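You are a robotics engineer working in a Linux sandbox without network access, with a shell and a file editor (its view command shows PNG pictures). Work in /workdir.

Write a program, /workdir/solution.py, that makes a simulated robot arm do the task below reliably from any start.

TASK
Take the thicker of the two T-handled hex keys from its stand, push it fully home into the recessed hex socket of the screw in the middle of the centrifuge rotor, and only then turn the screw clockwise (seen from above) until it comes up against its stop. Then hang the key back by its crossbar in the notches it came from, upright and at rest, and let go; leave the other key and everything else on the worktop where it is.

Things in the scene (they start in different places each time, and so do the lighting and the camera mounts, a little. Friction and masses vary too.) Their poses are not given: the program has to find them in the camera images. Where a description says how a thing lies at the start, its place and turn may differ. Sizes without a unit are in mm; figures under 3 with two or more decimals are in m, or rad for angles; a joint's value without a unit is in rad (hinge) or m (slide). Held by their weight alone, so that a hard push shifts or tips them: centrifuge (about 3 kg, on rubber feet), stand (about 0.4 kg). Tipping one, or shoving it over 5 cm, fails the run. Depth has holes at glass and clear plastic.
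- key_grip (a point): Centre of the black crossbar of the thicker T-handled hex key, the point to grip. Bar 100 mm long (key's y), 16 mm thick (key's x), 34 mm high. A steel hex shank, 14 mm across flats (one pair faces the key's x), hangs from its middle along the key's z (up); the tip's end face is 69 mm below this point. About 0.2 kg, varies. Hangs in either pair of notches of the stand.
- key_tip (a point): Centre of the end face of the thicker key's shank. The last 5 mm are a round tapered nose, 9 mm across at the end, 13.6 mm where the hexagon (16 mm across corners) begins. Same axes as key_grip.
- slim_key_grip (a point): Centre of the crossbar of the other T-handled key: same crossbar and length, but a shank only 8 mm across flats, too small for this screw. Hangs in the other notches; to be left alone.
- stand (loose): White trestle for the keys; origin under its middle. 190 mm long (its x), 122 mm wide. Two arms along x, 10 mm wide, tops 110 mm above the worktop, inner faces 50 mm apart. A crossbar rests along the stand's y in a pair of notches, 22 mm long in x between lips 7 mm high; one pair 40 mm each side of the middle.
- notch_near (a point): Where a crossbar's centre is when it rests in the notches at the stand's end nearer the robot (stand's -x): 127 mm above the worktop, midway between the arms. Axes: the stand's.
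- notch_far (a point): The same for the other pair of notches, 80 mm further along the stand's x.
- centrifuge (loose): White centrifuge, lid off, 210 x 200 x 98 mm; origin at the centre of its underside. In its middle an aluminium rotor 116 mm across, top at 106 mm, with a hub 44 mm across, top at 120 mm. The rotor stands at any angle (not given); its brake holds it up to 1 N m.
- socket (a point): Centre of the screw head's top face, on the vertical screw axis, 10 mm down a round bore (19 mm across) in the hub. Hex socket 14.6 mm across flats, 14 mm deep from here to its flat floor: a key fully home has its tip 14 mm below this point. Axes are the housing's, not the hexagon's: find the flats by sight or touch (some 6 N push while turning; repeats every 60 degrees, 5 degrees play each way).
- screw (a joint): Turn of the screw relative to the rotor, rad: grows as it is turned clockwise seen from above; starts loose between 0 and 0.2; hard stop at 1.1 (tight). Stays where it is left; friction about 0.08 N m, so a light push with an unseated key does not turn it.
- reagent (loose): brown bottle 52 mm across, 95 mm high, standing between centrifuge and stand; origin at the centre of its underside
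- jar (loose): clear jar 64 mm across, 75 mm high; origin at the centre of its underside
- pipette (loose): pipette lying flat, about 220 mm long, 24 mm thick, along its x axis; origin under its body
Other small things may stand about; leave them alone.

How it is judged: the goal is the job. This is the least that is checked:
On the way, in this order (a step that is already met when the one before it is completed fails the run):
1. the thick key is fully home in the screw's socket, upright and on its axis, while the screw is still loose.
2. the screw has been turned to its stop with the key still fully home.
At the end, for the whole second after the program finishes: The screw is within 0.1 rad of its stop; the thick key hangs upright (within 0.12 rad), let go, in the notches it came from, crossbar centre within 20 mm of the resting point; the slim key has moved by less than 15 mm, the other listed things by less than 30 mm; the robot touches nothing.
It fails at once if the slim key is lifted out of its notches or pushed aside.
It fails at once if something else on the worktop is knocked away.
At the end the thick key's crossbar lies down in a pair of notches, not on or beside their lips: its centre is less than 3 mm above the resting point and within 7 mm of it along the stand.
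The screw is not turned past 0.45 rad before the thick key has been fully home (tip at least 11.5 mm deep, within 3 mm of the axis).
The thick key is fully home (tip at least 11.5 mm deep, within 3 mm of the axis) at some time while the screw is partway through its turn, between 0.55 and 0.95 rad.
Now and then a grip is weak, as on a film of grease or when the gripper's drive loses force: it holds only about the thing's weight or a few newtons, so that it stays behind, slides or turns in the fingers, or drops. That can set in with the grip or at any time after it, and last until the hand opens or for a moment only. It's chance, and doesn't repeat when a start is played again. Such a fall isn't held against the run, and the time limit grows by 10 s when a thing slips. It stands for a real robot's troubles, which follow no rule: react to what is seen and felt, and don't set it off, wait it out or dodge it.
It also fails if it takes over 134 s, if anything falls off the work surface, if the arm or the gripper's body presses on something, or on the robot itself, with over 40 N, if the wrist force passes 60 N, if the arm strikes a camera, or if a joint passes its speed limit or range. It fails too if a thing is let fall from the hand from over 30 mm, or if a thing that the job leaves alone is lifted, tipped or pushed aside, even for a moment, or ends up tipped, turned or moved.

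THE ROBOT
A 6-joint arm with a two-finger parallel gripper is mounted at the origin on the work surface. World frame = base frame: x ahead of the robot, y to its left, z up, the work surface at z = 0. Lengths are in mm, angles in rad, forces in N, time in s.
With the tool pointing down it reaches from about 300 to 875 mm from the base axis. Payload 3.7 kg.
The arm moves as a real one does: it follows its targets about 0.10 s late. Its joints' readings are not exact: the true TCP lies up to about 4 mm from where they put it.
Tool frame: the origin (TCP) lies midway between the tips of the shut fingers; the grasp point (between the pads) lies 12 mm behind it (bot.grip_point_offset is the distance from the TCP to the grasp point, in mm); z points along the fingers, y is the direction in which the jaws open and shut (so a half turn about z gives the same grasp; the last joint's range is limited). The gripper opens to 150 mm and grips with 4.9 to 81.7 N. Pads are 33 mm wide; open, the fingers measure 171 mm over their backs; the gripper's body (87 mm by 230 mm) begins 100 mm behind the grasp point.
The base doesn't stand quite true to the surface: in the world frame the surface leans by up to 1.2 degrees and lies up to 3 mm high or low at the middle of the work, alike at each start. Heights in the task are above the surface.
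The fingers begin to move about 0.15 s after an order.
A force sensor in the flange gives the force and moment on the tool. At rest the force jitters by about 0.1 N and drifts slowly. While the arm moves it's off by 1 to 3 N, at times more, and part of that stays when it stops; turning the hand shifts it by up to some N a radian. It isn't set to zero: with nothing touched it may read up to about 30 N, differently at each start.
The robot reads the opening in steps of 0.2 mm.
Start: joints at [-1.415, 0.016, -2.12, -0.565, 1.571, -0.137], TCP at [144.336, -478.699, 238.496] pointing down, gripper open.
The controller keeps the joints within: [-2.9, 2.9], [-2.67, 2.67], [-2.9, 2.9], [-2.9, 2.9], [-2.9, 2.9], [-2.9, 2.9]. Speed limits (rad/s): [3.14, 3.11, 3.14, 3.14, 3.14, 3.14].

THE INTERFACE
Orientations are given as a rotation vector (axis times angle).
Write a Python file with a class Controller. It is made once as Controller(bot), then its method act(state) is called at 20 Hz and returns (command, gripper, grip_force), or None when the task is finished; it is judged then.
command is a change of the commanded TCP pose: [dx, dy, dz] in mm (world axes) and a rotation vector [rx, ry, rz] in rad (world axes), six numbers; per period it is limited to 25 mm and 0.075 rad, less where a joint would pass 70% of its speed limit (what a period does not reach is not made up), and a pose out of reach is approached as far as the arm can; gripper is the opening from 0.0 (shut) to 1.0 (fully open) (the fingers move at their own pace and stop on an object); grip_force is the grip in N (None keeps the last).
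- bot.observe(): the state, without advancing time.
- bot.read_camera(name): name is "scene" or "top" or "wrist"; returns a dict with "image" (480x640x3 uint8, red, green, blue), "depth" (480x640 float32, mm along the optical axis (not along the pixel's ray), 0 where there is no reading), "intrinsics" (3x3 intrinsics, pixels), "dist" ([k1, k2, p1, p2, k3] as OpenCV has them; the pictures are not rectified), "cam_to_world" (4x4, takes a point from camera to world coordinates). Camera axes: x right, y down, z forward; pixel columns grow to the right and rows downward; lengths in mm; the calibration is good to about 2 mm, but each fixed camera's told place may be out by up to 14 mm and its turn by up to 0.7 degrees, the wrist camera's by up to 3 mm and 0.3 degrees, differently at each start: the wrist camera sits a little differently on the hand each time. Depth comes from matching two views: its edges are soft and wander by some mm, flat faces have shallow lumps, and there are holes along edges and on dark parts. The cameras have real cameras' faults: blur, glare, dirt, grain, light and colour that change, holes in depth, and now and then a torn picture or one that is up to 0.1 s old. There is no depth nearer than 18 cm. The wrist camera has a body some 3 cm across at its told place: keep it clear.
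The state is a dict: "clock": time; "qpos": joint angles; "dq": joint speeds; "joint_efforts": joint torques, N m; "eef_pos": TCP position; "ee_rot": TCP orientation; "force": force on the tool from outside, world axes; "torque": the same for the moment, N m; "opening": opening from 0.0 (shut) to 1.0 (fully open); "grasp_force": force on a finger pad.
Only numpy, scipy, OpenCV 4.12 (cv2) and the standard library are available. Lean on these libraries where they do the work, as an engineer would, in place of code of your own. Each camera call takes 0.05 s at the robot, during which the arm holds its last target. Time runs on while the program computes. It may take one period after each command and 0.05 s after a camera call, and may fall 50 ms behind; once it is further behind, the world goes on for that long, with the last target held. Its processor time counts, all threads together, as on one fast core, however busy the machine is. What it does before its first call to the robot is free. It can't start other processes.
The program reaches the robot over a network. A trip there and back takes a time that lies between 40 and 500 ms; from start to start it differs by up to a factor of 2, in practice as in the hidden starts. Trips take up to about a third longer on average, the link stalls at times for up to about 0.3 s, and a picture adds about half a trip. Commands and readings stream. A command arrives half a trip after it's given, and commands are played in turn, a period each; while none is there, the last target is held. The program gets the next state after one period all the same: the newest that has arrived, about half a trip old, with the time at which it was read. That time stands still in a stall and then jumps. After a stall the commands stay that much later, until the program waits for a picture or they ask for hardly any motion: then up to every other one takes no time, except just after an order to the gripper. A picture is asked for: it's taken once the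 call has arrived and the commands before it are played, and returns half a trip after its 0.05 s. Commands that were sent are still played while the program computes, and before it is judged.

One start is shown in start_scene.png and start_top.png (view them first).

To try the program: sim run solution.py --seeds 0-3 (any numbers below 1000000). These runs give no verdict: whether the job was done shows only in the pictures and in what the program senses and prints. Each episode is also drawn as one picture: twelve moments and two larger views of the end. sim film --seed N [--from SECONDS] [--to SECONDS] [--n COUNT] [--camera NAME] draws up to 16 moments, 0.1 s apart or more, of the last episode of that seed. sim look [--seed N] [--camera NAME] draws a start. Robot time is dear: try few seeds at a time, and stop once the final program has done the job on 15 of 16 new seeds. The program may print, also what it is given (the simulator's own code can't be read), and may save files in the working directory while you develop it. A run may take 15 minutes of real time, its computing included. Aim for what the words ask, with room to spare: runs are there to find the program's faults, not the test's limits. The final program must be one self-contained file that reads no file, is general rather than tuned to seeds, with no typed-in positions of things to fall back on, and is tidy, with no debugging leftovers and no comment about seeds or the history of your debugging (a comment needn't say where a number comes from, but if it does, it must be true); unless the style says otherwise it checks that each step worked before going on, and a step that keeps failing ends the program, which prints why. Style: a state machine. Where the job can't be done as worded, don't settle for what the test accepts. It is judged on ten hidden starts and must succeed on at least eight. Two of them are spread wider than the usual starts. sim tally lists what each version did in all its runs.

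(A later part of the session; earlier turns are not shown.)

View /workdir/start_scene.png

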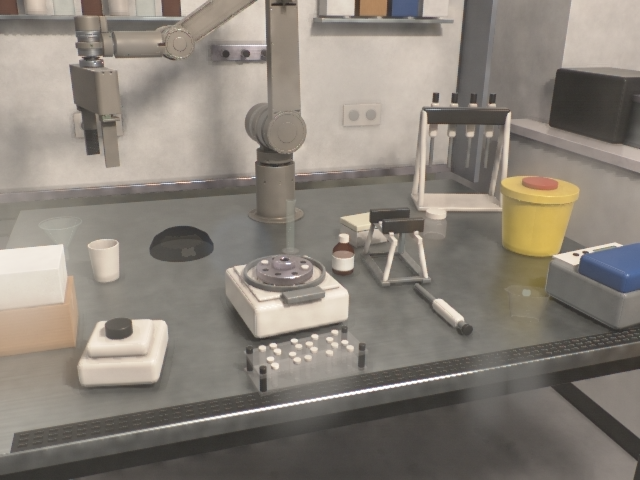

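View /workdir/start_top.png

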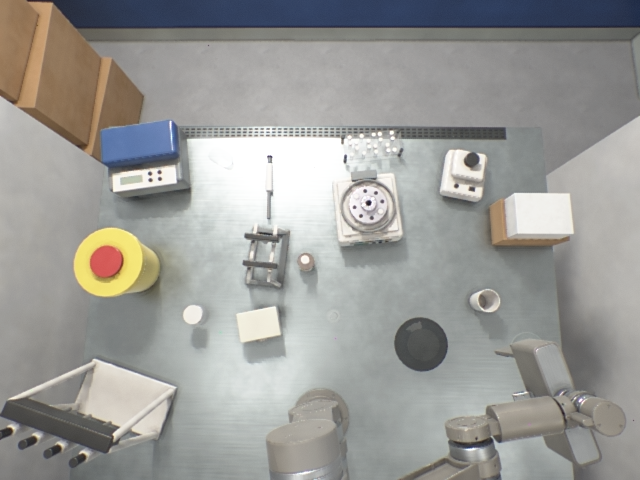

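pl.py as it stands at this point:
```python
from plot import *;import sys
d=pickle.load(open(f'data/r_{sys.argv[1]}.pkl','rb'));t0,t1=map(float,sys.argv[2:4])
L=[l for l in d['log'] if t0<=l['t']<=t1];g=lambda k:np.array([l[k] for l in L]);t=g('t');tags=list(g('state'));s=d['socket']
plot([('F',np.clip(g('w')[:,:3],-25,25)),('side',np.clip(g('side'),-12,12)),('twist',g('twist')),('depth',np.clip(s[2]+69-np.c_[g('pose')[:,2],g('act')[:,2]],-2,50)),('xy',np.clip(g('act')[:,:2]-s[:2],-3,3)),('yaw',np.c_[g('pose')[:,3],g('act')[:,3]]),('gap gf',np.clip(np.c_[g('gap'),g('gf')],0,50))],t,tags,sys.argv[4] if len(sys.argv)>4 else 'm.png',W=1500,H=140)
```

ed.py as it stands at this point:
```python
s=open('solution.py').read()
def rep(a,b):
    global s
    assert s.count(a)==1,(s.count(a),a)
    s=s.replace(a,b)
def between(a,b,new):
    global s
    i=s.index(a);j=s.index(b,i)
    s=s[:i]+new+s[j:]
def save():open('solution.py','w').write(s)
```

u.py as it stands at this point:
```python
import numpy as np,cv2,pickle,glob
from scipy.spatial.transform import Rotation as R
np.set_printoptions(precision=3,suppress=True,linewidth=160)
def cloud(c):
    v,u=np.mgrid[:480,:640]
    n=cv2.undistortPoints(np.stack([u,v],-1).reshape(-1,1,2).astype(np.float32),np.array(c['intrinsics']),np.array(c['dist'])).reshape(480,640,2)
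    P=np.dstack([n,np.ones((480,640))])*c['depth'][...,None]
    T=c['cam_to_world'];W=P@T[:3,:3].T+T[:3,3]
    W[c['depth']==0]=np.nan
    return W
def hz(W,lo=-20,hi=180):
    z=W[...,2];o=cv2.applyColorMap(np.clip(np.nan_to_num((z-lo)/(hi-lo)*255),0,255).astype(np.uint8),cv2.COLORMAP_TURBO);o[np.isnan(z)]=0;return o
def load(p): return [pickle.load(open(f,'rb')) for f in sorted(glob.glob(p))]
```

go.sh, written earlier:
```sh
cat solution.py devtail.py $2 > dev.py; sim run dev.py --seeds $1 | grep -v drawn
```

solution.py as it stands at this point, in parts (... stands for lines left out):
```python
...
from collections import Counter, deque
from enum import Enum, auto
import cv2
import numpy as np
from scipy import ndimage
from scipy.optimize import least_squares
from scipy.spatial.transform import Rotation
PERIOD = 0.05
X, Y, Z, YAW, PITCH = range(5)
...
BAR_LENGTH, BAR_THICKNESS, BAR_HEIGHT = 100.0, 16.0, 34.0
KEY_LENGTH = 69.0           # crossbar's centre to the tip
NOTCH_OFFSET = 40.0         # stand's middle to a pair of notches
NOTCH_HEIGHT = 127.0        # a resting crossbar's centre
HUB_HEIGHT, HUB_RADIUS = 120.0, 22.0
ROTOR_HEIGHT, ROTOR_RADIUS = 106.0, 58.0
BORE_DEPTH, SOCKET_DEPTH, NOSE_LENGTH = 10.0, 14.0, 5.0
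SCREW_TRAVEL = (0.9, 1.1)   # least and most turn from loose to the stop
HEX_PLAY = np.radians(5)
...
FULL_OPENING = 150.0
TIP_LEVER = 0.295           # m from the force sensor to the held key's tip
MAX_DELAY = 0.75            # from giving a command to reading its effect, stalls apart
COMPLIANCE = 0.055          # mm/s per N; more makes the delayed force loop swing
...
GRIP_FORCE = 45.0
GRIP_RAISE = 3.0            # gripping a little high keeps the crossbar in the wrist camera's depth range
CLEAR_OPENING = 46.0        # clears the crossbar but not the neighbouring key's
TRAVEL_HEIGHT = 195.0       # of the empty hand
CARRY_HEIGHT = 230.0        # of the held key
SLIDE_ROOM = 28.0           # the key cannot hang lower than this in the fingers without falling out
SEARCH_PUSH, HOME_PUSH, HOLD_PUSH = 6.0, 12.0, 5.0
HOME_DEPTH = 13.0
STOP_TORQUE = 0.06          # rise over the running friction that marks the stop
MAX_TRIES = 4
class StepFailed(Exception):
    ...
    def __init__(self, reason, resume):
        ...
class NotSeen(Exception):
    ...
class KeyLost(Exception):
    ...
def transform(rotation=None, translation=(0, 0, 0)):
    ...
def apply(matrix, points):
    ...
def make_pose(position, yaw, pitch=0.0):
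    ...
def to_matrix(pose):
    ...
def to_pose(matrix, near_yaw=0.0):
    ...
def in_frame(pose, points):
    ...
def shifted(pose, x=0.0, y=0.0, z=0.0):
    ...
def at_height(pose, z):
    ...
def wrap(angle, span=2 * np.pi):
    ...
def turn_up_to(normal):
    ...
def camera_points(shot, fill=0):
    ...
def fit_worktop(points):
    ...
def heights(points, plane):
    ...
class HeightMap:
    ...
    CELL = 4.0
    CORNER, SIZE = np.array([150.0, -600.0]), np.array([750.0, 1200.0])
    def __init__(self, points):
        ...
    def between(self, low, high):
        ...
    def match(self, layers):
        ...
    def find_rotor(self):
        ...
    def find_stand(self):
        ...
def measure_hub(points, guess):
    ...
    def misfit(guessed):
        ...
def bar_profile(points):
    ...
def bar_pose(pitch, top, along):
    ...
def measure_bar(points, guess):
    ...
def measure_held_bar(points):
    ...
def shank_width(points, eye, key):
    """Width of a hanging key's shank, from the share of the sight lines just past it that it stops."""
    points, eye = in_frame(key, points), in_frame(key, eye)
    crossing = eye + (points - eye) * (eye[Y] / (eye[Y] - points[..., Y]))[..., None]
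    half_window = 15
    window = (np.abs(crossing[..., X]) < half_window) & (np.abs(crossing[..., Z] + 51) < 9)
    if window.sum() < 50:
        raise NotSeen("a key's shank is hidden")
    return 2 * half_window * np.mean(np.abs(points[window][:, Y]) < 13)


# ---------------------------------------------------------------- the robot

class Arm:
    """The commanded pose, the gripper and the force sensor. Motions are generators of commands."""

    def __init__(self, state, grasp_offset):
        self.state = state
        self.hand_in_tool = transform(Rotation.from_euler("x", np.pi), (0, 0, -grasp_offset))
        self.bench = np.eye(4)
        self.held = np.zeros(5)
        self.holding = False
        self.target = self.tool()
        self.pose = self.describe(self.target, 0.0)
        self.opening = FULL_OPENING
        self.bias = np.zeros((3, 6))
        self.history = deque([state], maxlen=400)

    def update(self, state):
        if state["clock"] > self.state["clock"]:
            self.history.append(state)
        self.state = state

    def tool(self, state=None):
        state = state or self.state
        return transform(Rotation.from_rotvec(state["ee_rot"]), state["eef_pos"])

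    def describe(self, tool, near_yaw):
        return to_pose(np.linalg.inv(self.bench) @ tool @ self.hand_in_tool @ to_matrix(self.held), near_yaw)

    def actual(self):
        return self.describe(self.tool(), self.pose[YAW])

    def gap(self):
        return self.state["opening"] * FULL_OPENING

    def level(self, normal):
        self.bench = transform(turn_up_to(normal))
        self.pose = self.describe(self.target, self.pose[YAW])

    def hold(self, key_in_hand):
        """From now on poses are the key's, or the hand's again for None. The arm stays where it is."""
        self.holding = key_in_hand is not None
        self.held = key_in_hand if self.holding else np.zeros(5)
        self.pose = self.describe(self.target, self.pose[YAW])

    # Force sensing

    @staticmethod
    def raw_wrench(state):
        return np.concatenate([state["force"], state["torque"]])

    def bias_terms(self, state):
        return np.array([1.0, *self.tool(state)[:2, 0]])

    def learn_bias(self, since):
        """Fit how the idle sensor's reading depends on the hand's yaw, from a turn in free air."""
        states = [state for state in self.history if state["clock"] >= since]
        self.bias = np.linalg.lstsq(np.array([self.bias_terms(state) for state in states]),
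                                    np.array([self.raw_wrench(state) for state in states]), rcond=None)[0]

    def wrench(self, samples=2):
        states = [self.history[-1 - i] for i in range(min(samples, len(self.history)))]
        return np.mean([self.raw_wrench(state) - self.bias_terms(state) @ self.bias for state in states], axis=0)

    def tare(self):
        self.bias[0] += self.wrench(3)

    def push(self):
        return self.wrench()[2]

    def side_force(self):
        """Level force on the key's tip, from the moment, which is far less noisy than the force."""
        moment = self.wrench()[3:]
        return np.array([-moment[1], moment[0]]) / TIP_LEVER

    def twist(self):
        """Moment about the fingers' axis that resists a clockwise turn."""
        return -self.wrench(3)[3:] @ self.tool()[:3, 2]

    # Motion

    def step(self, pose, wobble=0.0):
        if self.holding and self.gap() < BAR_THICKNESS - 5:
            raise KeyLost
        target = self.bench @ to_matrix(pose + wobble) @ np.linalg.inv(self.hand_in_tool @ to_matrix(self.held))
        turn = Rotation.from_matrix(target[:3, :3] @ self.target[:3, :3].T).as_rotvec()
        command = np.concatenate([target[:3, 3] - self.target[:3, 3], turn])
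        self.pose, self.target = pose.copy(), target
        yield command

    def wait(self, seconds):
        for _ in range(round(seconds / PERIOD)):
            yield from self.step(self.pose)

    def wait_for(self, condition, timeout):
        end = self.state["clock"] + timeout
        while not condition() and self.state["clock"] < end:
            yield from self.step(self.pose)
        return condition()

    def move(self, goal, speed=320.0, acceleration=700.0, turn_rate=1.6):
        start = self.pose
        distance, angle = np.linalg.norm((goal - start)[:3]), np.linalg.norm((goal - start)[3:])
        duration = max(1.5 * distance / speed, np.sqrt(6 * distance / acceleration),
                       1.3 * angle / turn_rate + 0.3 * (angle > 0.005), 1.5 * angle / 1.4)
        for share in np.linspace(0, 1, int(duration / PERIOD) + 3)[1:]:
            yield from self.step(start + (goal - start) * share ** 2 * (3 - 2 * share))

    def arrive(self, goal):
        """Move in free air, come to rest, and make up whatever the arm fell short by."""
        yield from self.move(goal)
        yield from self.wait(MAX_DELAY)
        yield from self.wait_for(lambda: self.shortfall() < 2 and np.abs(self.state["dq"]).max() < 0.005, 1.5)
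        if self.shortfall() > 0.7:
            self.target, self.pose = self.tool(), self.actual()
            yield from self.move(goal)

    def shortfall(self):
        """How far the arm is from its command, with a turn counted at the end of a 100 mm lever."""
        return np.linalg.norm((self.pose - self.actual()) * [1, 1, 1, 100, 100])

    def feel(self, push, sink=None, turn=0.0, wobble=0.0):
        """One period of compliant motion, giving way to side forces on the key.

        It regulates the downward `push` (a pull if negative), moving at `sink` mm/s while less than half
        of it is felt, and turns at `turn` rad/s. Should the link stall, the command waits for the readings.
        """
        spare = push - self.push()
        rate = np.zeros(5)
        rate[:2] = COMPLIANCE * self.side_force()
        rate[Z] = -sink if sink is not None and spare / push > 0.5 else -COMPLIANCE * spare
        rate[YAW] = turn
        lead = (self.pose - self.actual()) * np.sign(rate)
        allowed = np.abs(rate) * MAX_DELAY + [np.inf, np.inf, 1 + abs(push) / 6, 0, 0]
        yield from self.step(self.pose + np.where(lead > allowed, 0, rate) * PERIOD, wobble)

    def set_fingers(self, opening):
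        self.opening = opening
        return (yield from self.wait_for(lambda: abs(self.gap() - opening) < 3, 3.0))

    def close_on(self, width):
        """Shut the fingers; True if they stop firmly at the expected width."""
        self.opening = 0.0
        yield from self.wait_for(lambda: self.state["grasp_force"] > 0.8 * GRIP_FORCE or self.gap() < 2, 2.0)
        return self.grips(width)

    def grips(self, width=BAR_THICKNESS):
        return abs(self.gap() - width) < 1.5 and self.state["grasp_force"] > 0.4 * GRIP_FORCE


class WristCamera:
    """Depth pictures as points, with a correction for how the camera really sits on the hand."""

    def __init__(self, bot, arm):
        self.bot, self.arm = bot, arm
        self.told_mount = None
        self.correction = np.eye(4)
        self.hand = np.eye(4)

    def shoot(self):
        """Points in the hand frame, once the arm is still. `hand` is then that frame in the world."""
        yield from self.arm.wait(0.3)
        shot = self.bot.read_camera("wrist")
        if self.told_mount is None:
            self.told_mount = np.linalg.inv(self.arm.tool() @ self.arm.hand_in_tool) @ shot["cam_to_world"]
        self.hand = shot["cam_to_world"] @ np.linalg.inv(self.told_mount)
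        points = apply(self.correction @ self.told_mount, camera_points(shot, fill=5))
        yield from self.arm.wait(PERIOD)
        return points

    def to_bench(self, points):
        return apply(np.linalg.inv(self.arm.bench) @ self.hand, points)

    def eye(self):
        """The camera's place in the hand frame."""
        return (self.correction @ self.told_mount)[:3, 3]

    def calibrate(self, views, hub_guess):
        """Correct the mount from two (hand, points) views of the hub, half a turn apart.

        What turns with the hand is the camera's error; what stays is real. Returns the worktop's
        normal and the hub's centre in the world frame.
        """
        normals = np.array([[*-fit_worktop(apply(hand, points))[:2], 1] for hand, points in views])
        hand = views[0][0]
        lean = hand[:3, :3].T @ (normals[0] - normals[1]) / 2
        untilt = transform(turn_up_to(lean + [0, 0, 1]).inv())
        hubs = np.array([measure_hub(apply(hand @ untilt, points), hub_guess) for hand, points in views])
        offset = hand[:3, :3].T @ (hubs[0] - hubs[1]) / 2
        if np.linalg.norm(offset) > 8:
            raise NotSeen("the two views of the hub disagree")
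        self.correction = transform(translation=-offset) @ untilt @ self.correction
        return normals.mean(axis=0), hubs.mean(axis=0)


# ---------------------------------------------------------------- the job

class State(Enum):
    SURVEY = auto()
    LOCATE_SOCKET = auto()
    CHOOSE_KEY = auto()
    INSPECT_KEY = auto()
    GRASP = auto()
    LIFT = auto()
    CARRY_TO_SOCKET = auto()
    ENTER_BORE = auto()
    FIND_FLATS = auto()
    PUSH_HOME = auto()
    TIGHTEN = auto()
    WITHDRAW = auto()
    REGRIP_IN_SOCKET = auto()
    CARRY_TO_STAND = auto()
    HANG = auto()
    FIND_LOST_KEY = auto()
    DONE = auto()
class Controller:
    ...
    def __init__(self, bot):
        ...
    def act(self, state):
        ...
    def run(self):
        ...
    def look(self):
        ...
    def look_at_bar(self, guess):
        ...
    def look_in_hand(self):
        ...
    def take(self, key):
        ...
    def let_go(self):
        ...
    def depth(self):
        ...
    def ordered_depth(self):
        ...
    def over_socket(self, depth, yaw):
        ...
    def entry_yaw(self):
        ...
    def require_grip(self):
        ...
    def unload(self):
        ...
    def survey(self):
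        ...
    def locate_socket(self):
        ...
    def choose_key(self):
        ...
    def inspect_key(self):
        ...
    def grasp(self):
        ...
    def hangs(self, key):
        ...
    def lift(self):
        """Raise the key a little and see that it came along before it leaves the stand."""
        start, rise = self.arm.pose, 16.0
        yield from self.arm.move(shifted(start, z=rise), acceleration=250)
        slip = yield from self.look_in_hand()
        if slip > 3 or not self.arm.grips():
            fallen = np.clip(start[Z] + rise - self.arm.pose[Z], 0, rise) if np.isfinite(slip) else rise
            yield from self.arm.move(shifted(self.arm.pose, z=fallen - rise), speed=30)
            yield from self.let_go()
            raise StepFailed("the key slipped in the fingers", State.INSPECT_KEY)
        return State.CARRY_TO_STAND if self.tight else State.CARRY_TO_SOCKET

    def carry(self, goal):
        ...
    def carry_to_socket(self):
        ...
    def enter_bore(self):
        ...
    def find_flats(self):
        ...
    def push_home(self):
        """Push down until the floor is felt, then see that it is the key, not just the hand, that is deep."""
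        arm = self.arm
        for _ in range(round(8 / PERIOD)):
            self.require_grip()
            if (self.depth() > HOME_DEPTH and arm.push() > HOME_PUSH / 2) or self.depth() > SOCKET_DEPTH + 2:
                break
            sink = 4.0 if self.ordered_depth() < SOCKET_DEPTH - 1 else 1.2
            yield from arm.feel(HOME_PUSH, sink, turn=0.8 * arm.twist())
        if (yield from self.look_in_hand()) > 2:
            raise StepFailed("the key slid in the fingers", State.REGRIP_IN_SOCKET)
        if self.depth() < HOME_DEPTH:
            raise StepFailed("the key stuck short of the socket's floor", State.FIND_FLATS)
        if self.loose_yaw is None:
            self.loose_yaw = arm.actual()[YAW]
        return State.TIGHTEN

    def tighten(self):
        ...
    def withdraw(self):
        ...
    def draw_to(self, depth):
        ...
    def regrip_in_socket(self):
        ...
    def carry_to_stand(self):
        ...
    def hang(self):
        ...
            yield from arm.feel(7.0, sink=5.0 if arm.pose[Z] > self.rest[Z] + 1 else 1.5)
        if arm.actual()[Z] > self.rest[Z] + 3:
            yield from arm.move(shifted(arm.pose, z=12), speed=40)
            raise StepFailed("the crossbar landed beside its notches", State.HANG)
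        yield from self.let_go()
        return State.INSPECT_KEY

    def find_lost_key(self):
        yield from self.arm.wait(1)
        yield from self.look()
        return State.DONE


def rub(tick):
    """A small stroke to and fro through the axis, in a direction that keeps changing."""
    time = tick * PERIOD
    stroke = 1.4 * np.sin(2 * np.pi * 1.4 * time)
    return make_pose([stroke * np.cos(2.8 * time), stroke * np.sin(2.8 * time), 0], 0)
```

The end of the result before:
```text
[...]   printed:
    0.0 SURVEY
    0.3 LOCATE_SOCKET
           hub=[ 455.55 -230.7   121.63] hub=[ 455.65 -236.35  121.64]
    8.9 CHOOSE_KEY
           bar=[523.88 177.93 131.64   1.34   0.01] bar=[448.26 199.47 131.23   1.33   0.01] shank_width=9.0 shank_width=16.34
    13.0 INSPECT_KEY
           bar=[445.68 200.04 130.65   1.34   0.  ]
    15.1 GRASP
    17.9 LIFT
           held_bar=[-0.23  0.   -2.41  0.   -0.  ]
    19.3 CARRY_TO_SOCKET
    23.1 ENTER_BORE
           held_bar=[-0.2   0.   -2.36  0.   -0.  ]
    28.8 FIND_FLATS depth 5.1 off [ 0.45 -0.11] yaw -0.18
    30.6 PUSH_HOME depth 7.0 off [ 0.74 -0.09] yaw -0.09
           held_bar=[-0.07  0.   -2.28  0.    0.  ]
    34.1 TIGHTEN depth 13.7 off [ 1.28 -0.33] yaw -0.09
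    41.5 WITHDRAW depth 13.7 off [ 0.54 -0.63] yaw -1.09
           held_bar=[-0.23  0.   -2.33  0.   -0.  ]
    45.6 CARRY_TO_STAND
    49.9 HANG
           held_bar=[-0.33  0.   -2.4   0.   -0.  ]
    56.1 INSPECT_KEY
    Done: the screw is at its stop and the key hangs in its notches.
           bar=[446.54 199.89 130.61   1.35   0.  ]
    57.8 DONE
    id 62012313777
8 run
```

```bash
cd /workdir; python3 pl.py 80296837869 27 50 m0.png; python3 pl.py 61715575230 28 54 m1.png; python3 pl.py 60142054434 27 49 m2.png;python3 pl.py 80405263683 29 53 m3.png
```

View /workdir/m0.png

View /workdir/m1.png

View /workdir/m2.png

View /workdir/m3.png

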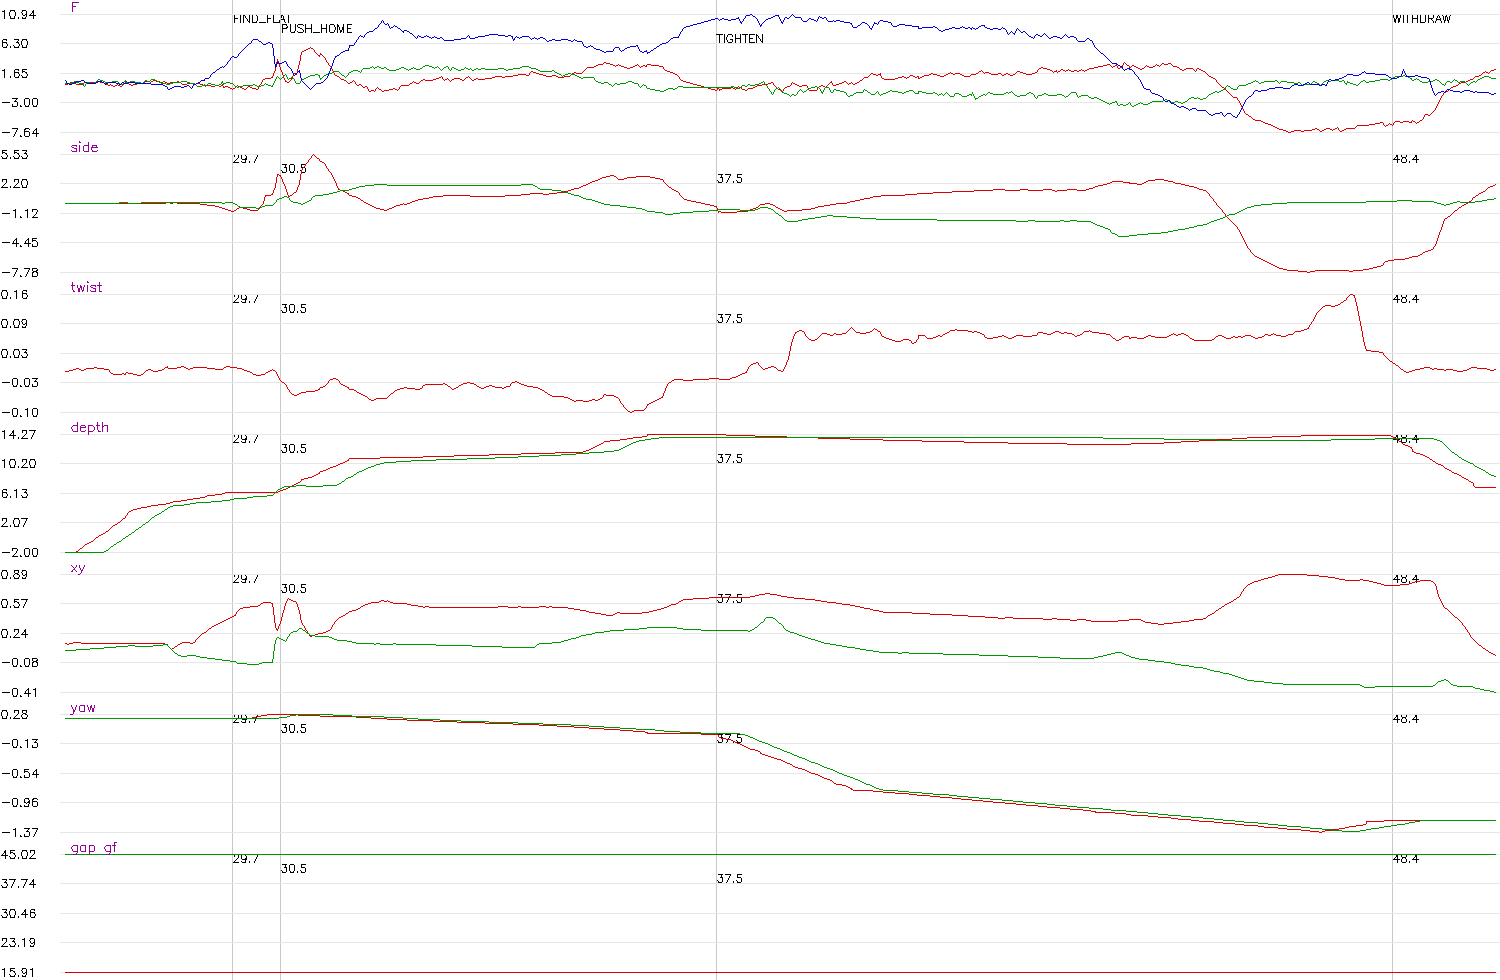

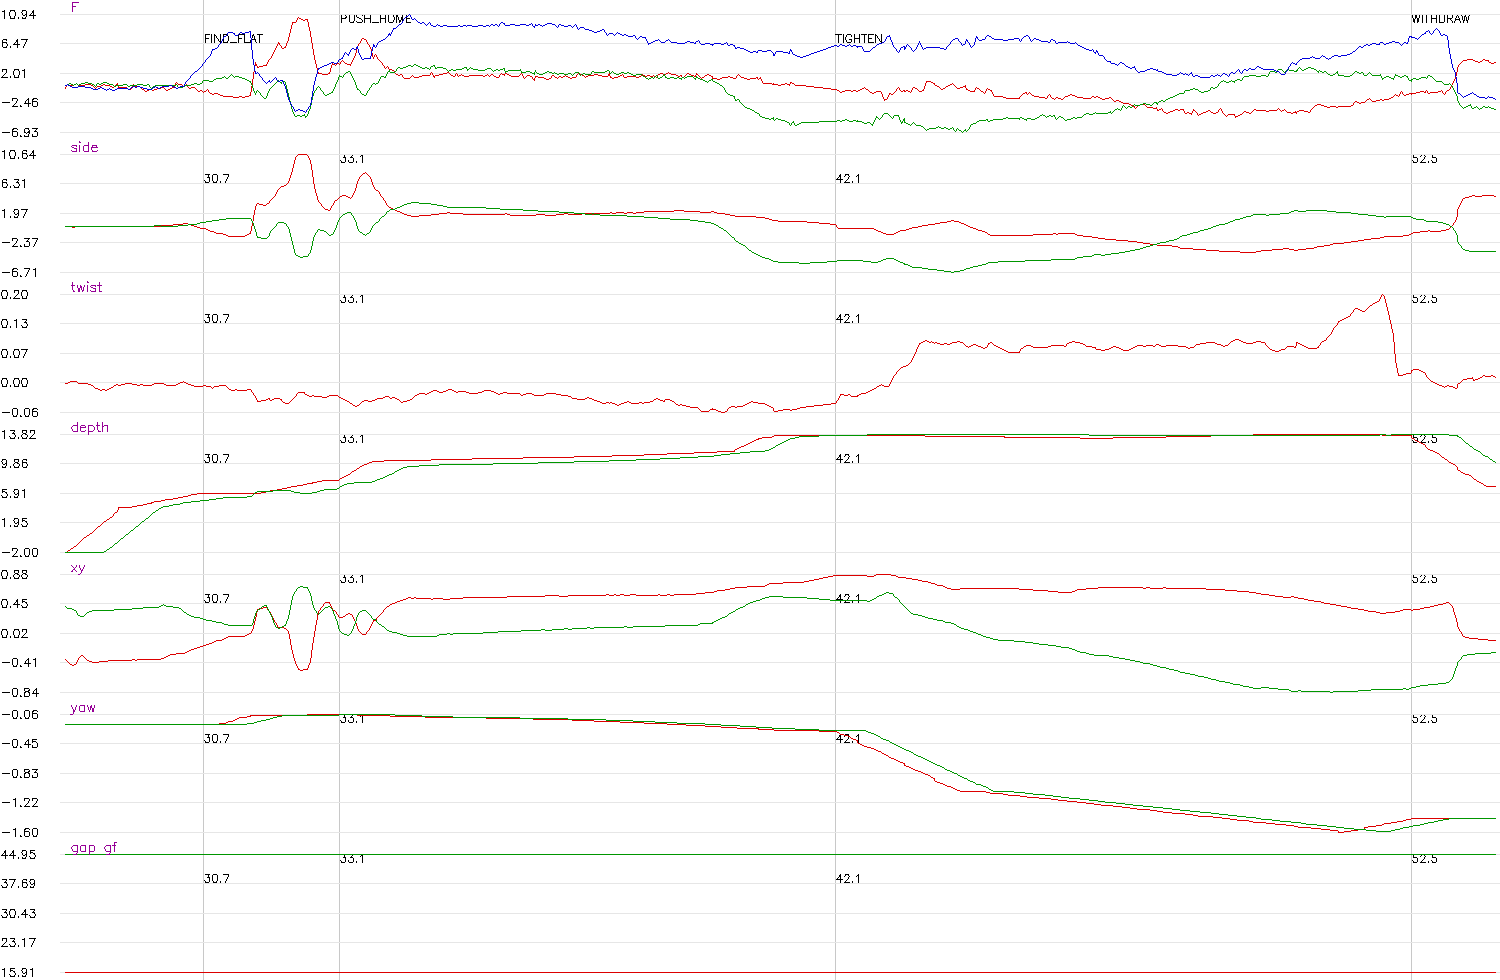

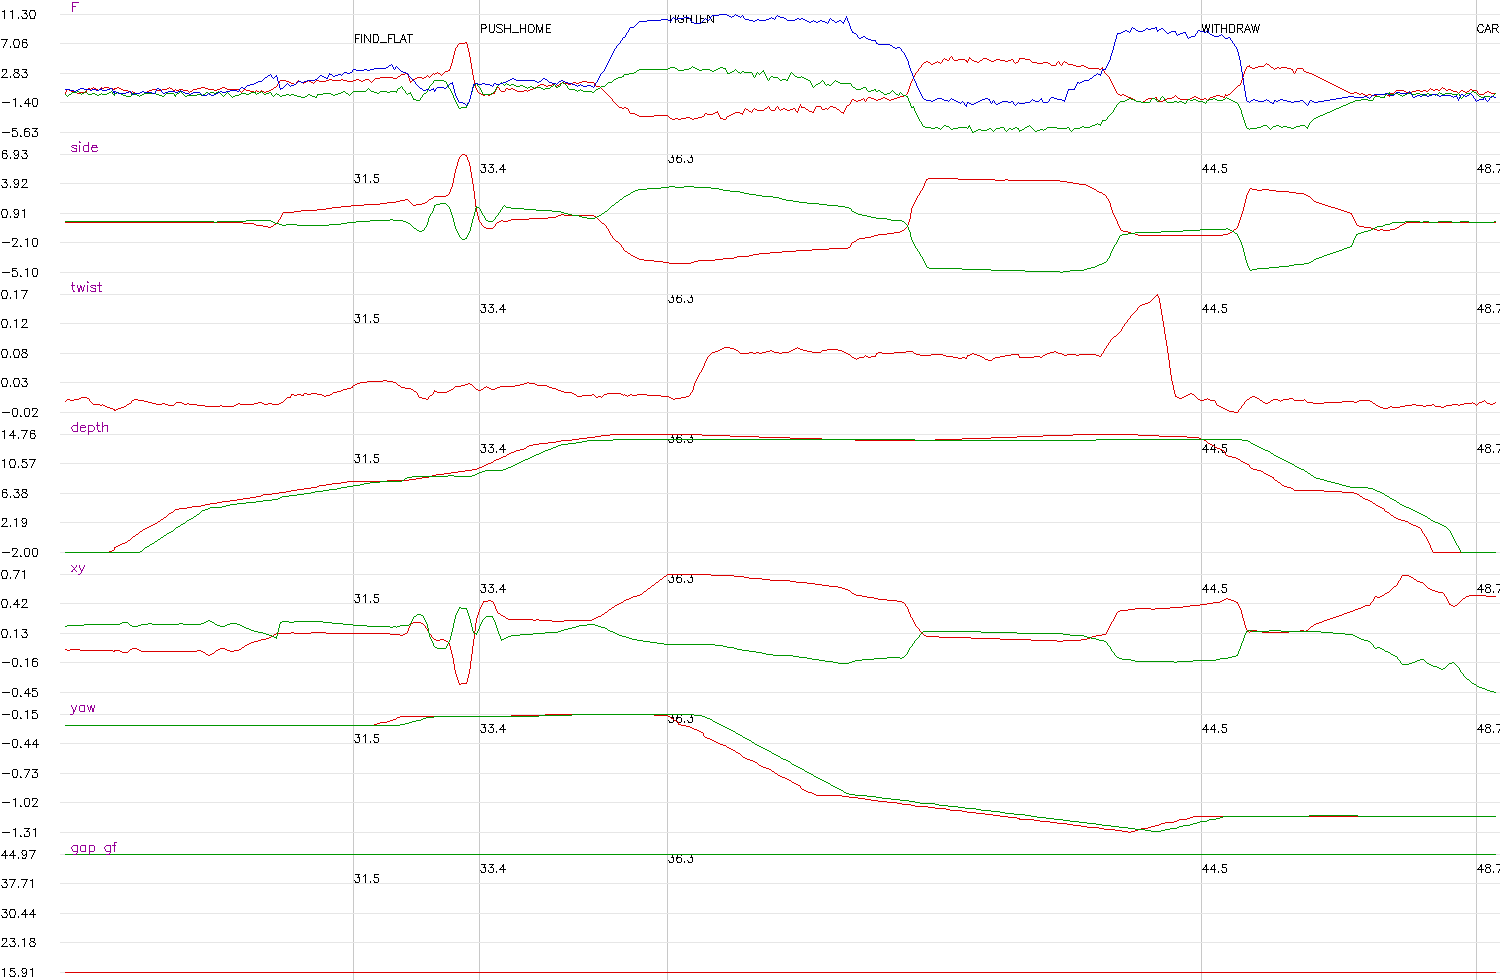

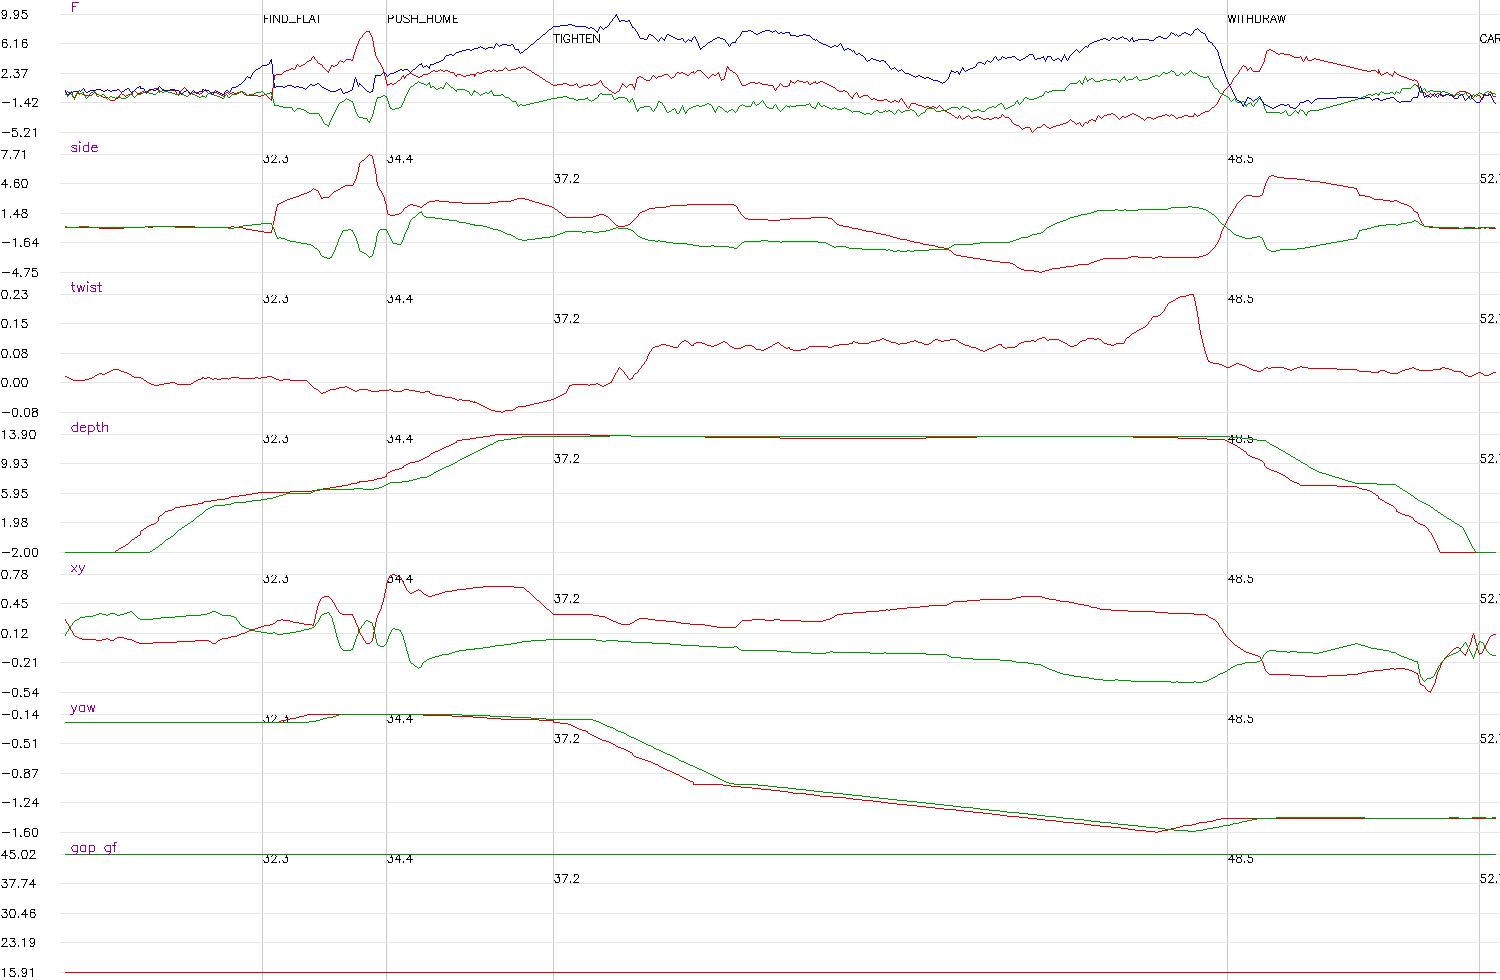

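```bash
cd /workdir; python3 - <<'E'
from ed import *
rep("for _ in range(round(8 / PERIOD)):","for _ in range(round(12 / PERIOD)):")
rep("""            sink = 4.0 if self.ordered_depth() < SOCKET_DEPTH - 1 else 1.2
            yield from arm.feel(HOME_PUSH, sink, turn=0.8 * arm.twist())""",
"""            twist = arm.twist() - np.clip(arm.twist(), -0.015, 0.015)
            free = self.ordered_depth() < SOCKET_DEPTH - 1 and abs(twist) < 0.02
            yield from arm.feel(HOME_PUSH, sink=4.0 if free else 1.2, turn=np.clip(4 * twist, -0.12, 0.12))""")
rep('''"""Push down until the floor is felt, then see that it is the key, not just the hand, that is deep."""''','''"""Push down, yielding to any twist, until the floor is felt; then see that the key itself is deep."""''')
between("    def find_lost_key","def rub",'''    def find_lost_key(self):
        arm = self.arm
        last = [s for s in arm.history if s["opening"] * FULL_OPENING > BAR_THICKNESS - 1 and s["grasp_force"] > 1][-1]
        lost = arm.describe(arm.tool(last), arm.pose[YAW])
        arm.opening = FULL_OPENING
        yield from arm.move(at_height(shifted(lost, -40), 220))
        yield from self.look()
        return State.DONE


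''')
save()
E
cat > f_drop.py <<'E'
def FAULT(s,st,r):
    m=s.mem
    if s.state.name=='CARRY_TO_SOCKET' and 'n' not in m:
        f=m.setdefault('f',0.1+0.9*((s.rest[0]*7.3)%1))
        u=np.linalg.norm(s.arm.pose[:2]-s.rest[:2])/np.linalg.norm(s.socket[:2]-s.rest[:2])
        if u>f:m['n']=0;print('DROP',f,st['clock'])
    if 'n' in m:
        m['n']+=1
        if m['n']<8:return r[0],0.14,r[2]
    return r
E
bash go.sh 4-9 f_drop.py | grep -E "seed|DROP|id |left|rror"
```

```text
seed 4: ran (26.0 s, 0.14 s of it while the program computed)
    DROP 0.31372090623663096 21.275
    CARRY_TO_SOCKET: the key left the fingers; going on with FIND_LOST_KEY.
    id 41578894939
seed 5: ran (30.02 s, 0.19 s of it while the program computed)
    DROP 0.7441723875943353 24.85
    CARRY_TO_SOCKET: the key left the fingers; going on with FIND_LOST_KEY.
    id 41551769386
seed 6: ran (27.3 s, 0.17 s of it while the program computed)
    DROP 0.3373217129616933 22.65
    CARRY_TO_SOCKET: the key left the fingers; going on with FIND_LOST_KEY.
    id 41677282792
seed 7: ran (29.54 s, 0.21 s of it while the program computed)
    DROP 0.46457005900620063 24.2
    CARRY_TO_SOCKET: the key left the fingers; going on with FIND_LOST_KEY.
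    id 41675373044
seed 8: ran (28.35 s, 0.29 s of it while the program computed)
    DROP 0.36881295842140394 23.2167
    CARRY_TO_SOCKET: the key left the fingers; going on with FIND_LOST_KEY.
    id 71512928143
seed 9: ran (27.76 s, 0.15 s of it while the program computed)
    DROP 0.8500227747029385 23.45
    CARRY_TO_SOCKET: the key left the fingers; going on with FIND_LOST_KEY.
    id 72908568990
```

```bash
cd /workdir; cat > sh.py <<'E'
from u import *;import sys
rows=[]
for i in sys.argv[1:]:
    d=pickle.load(open(f'data/r_{i}.pkl','rb'));c=[x for x in d['shots'] if x[0]=='FIND_LOST_KEY'][0][2];c['depth']=c['depth'].astype('f4')
    rows.append(np.vstack([cv2.normalize(c['image'][:330,:,::-1],None,0,300,cv2.NORM_MINMAX),hz(cloud(c),-10,150)[:330]]))
while len(rows)%3:rows.append(rows[0]*0)
cv2.imwrite('m.png',np.vstack([np.hstack(rows[i:i+3]) for i in range(0,len(rows),3)]))
E
python3 sh.py 41578894939 41551769386 41677282792 41675373044 71512928143 72908568990
```

View /workdir/m.png

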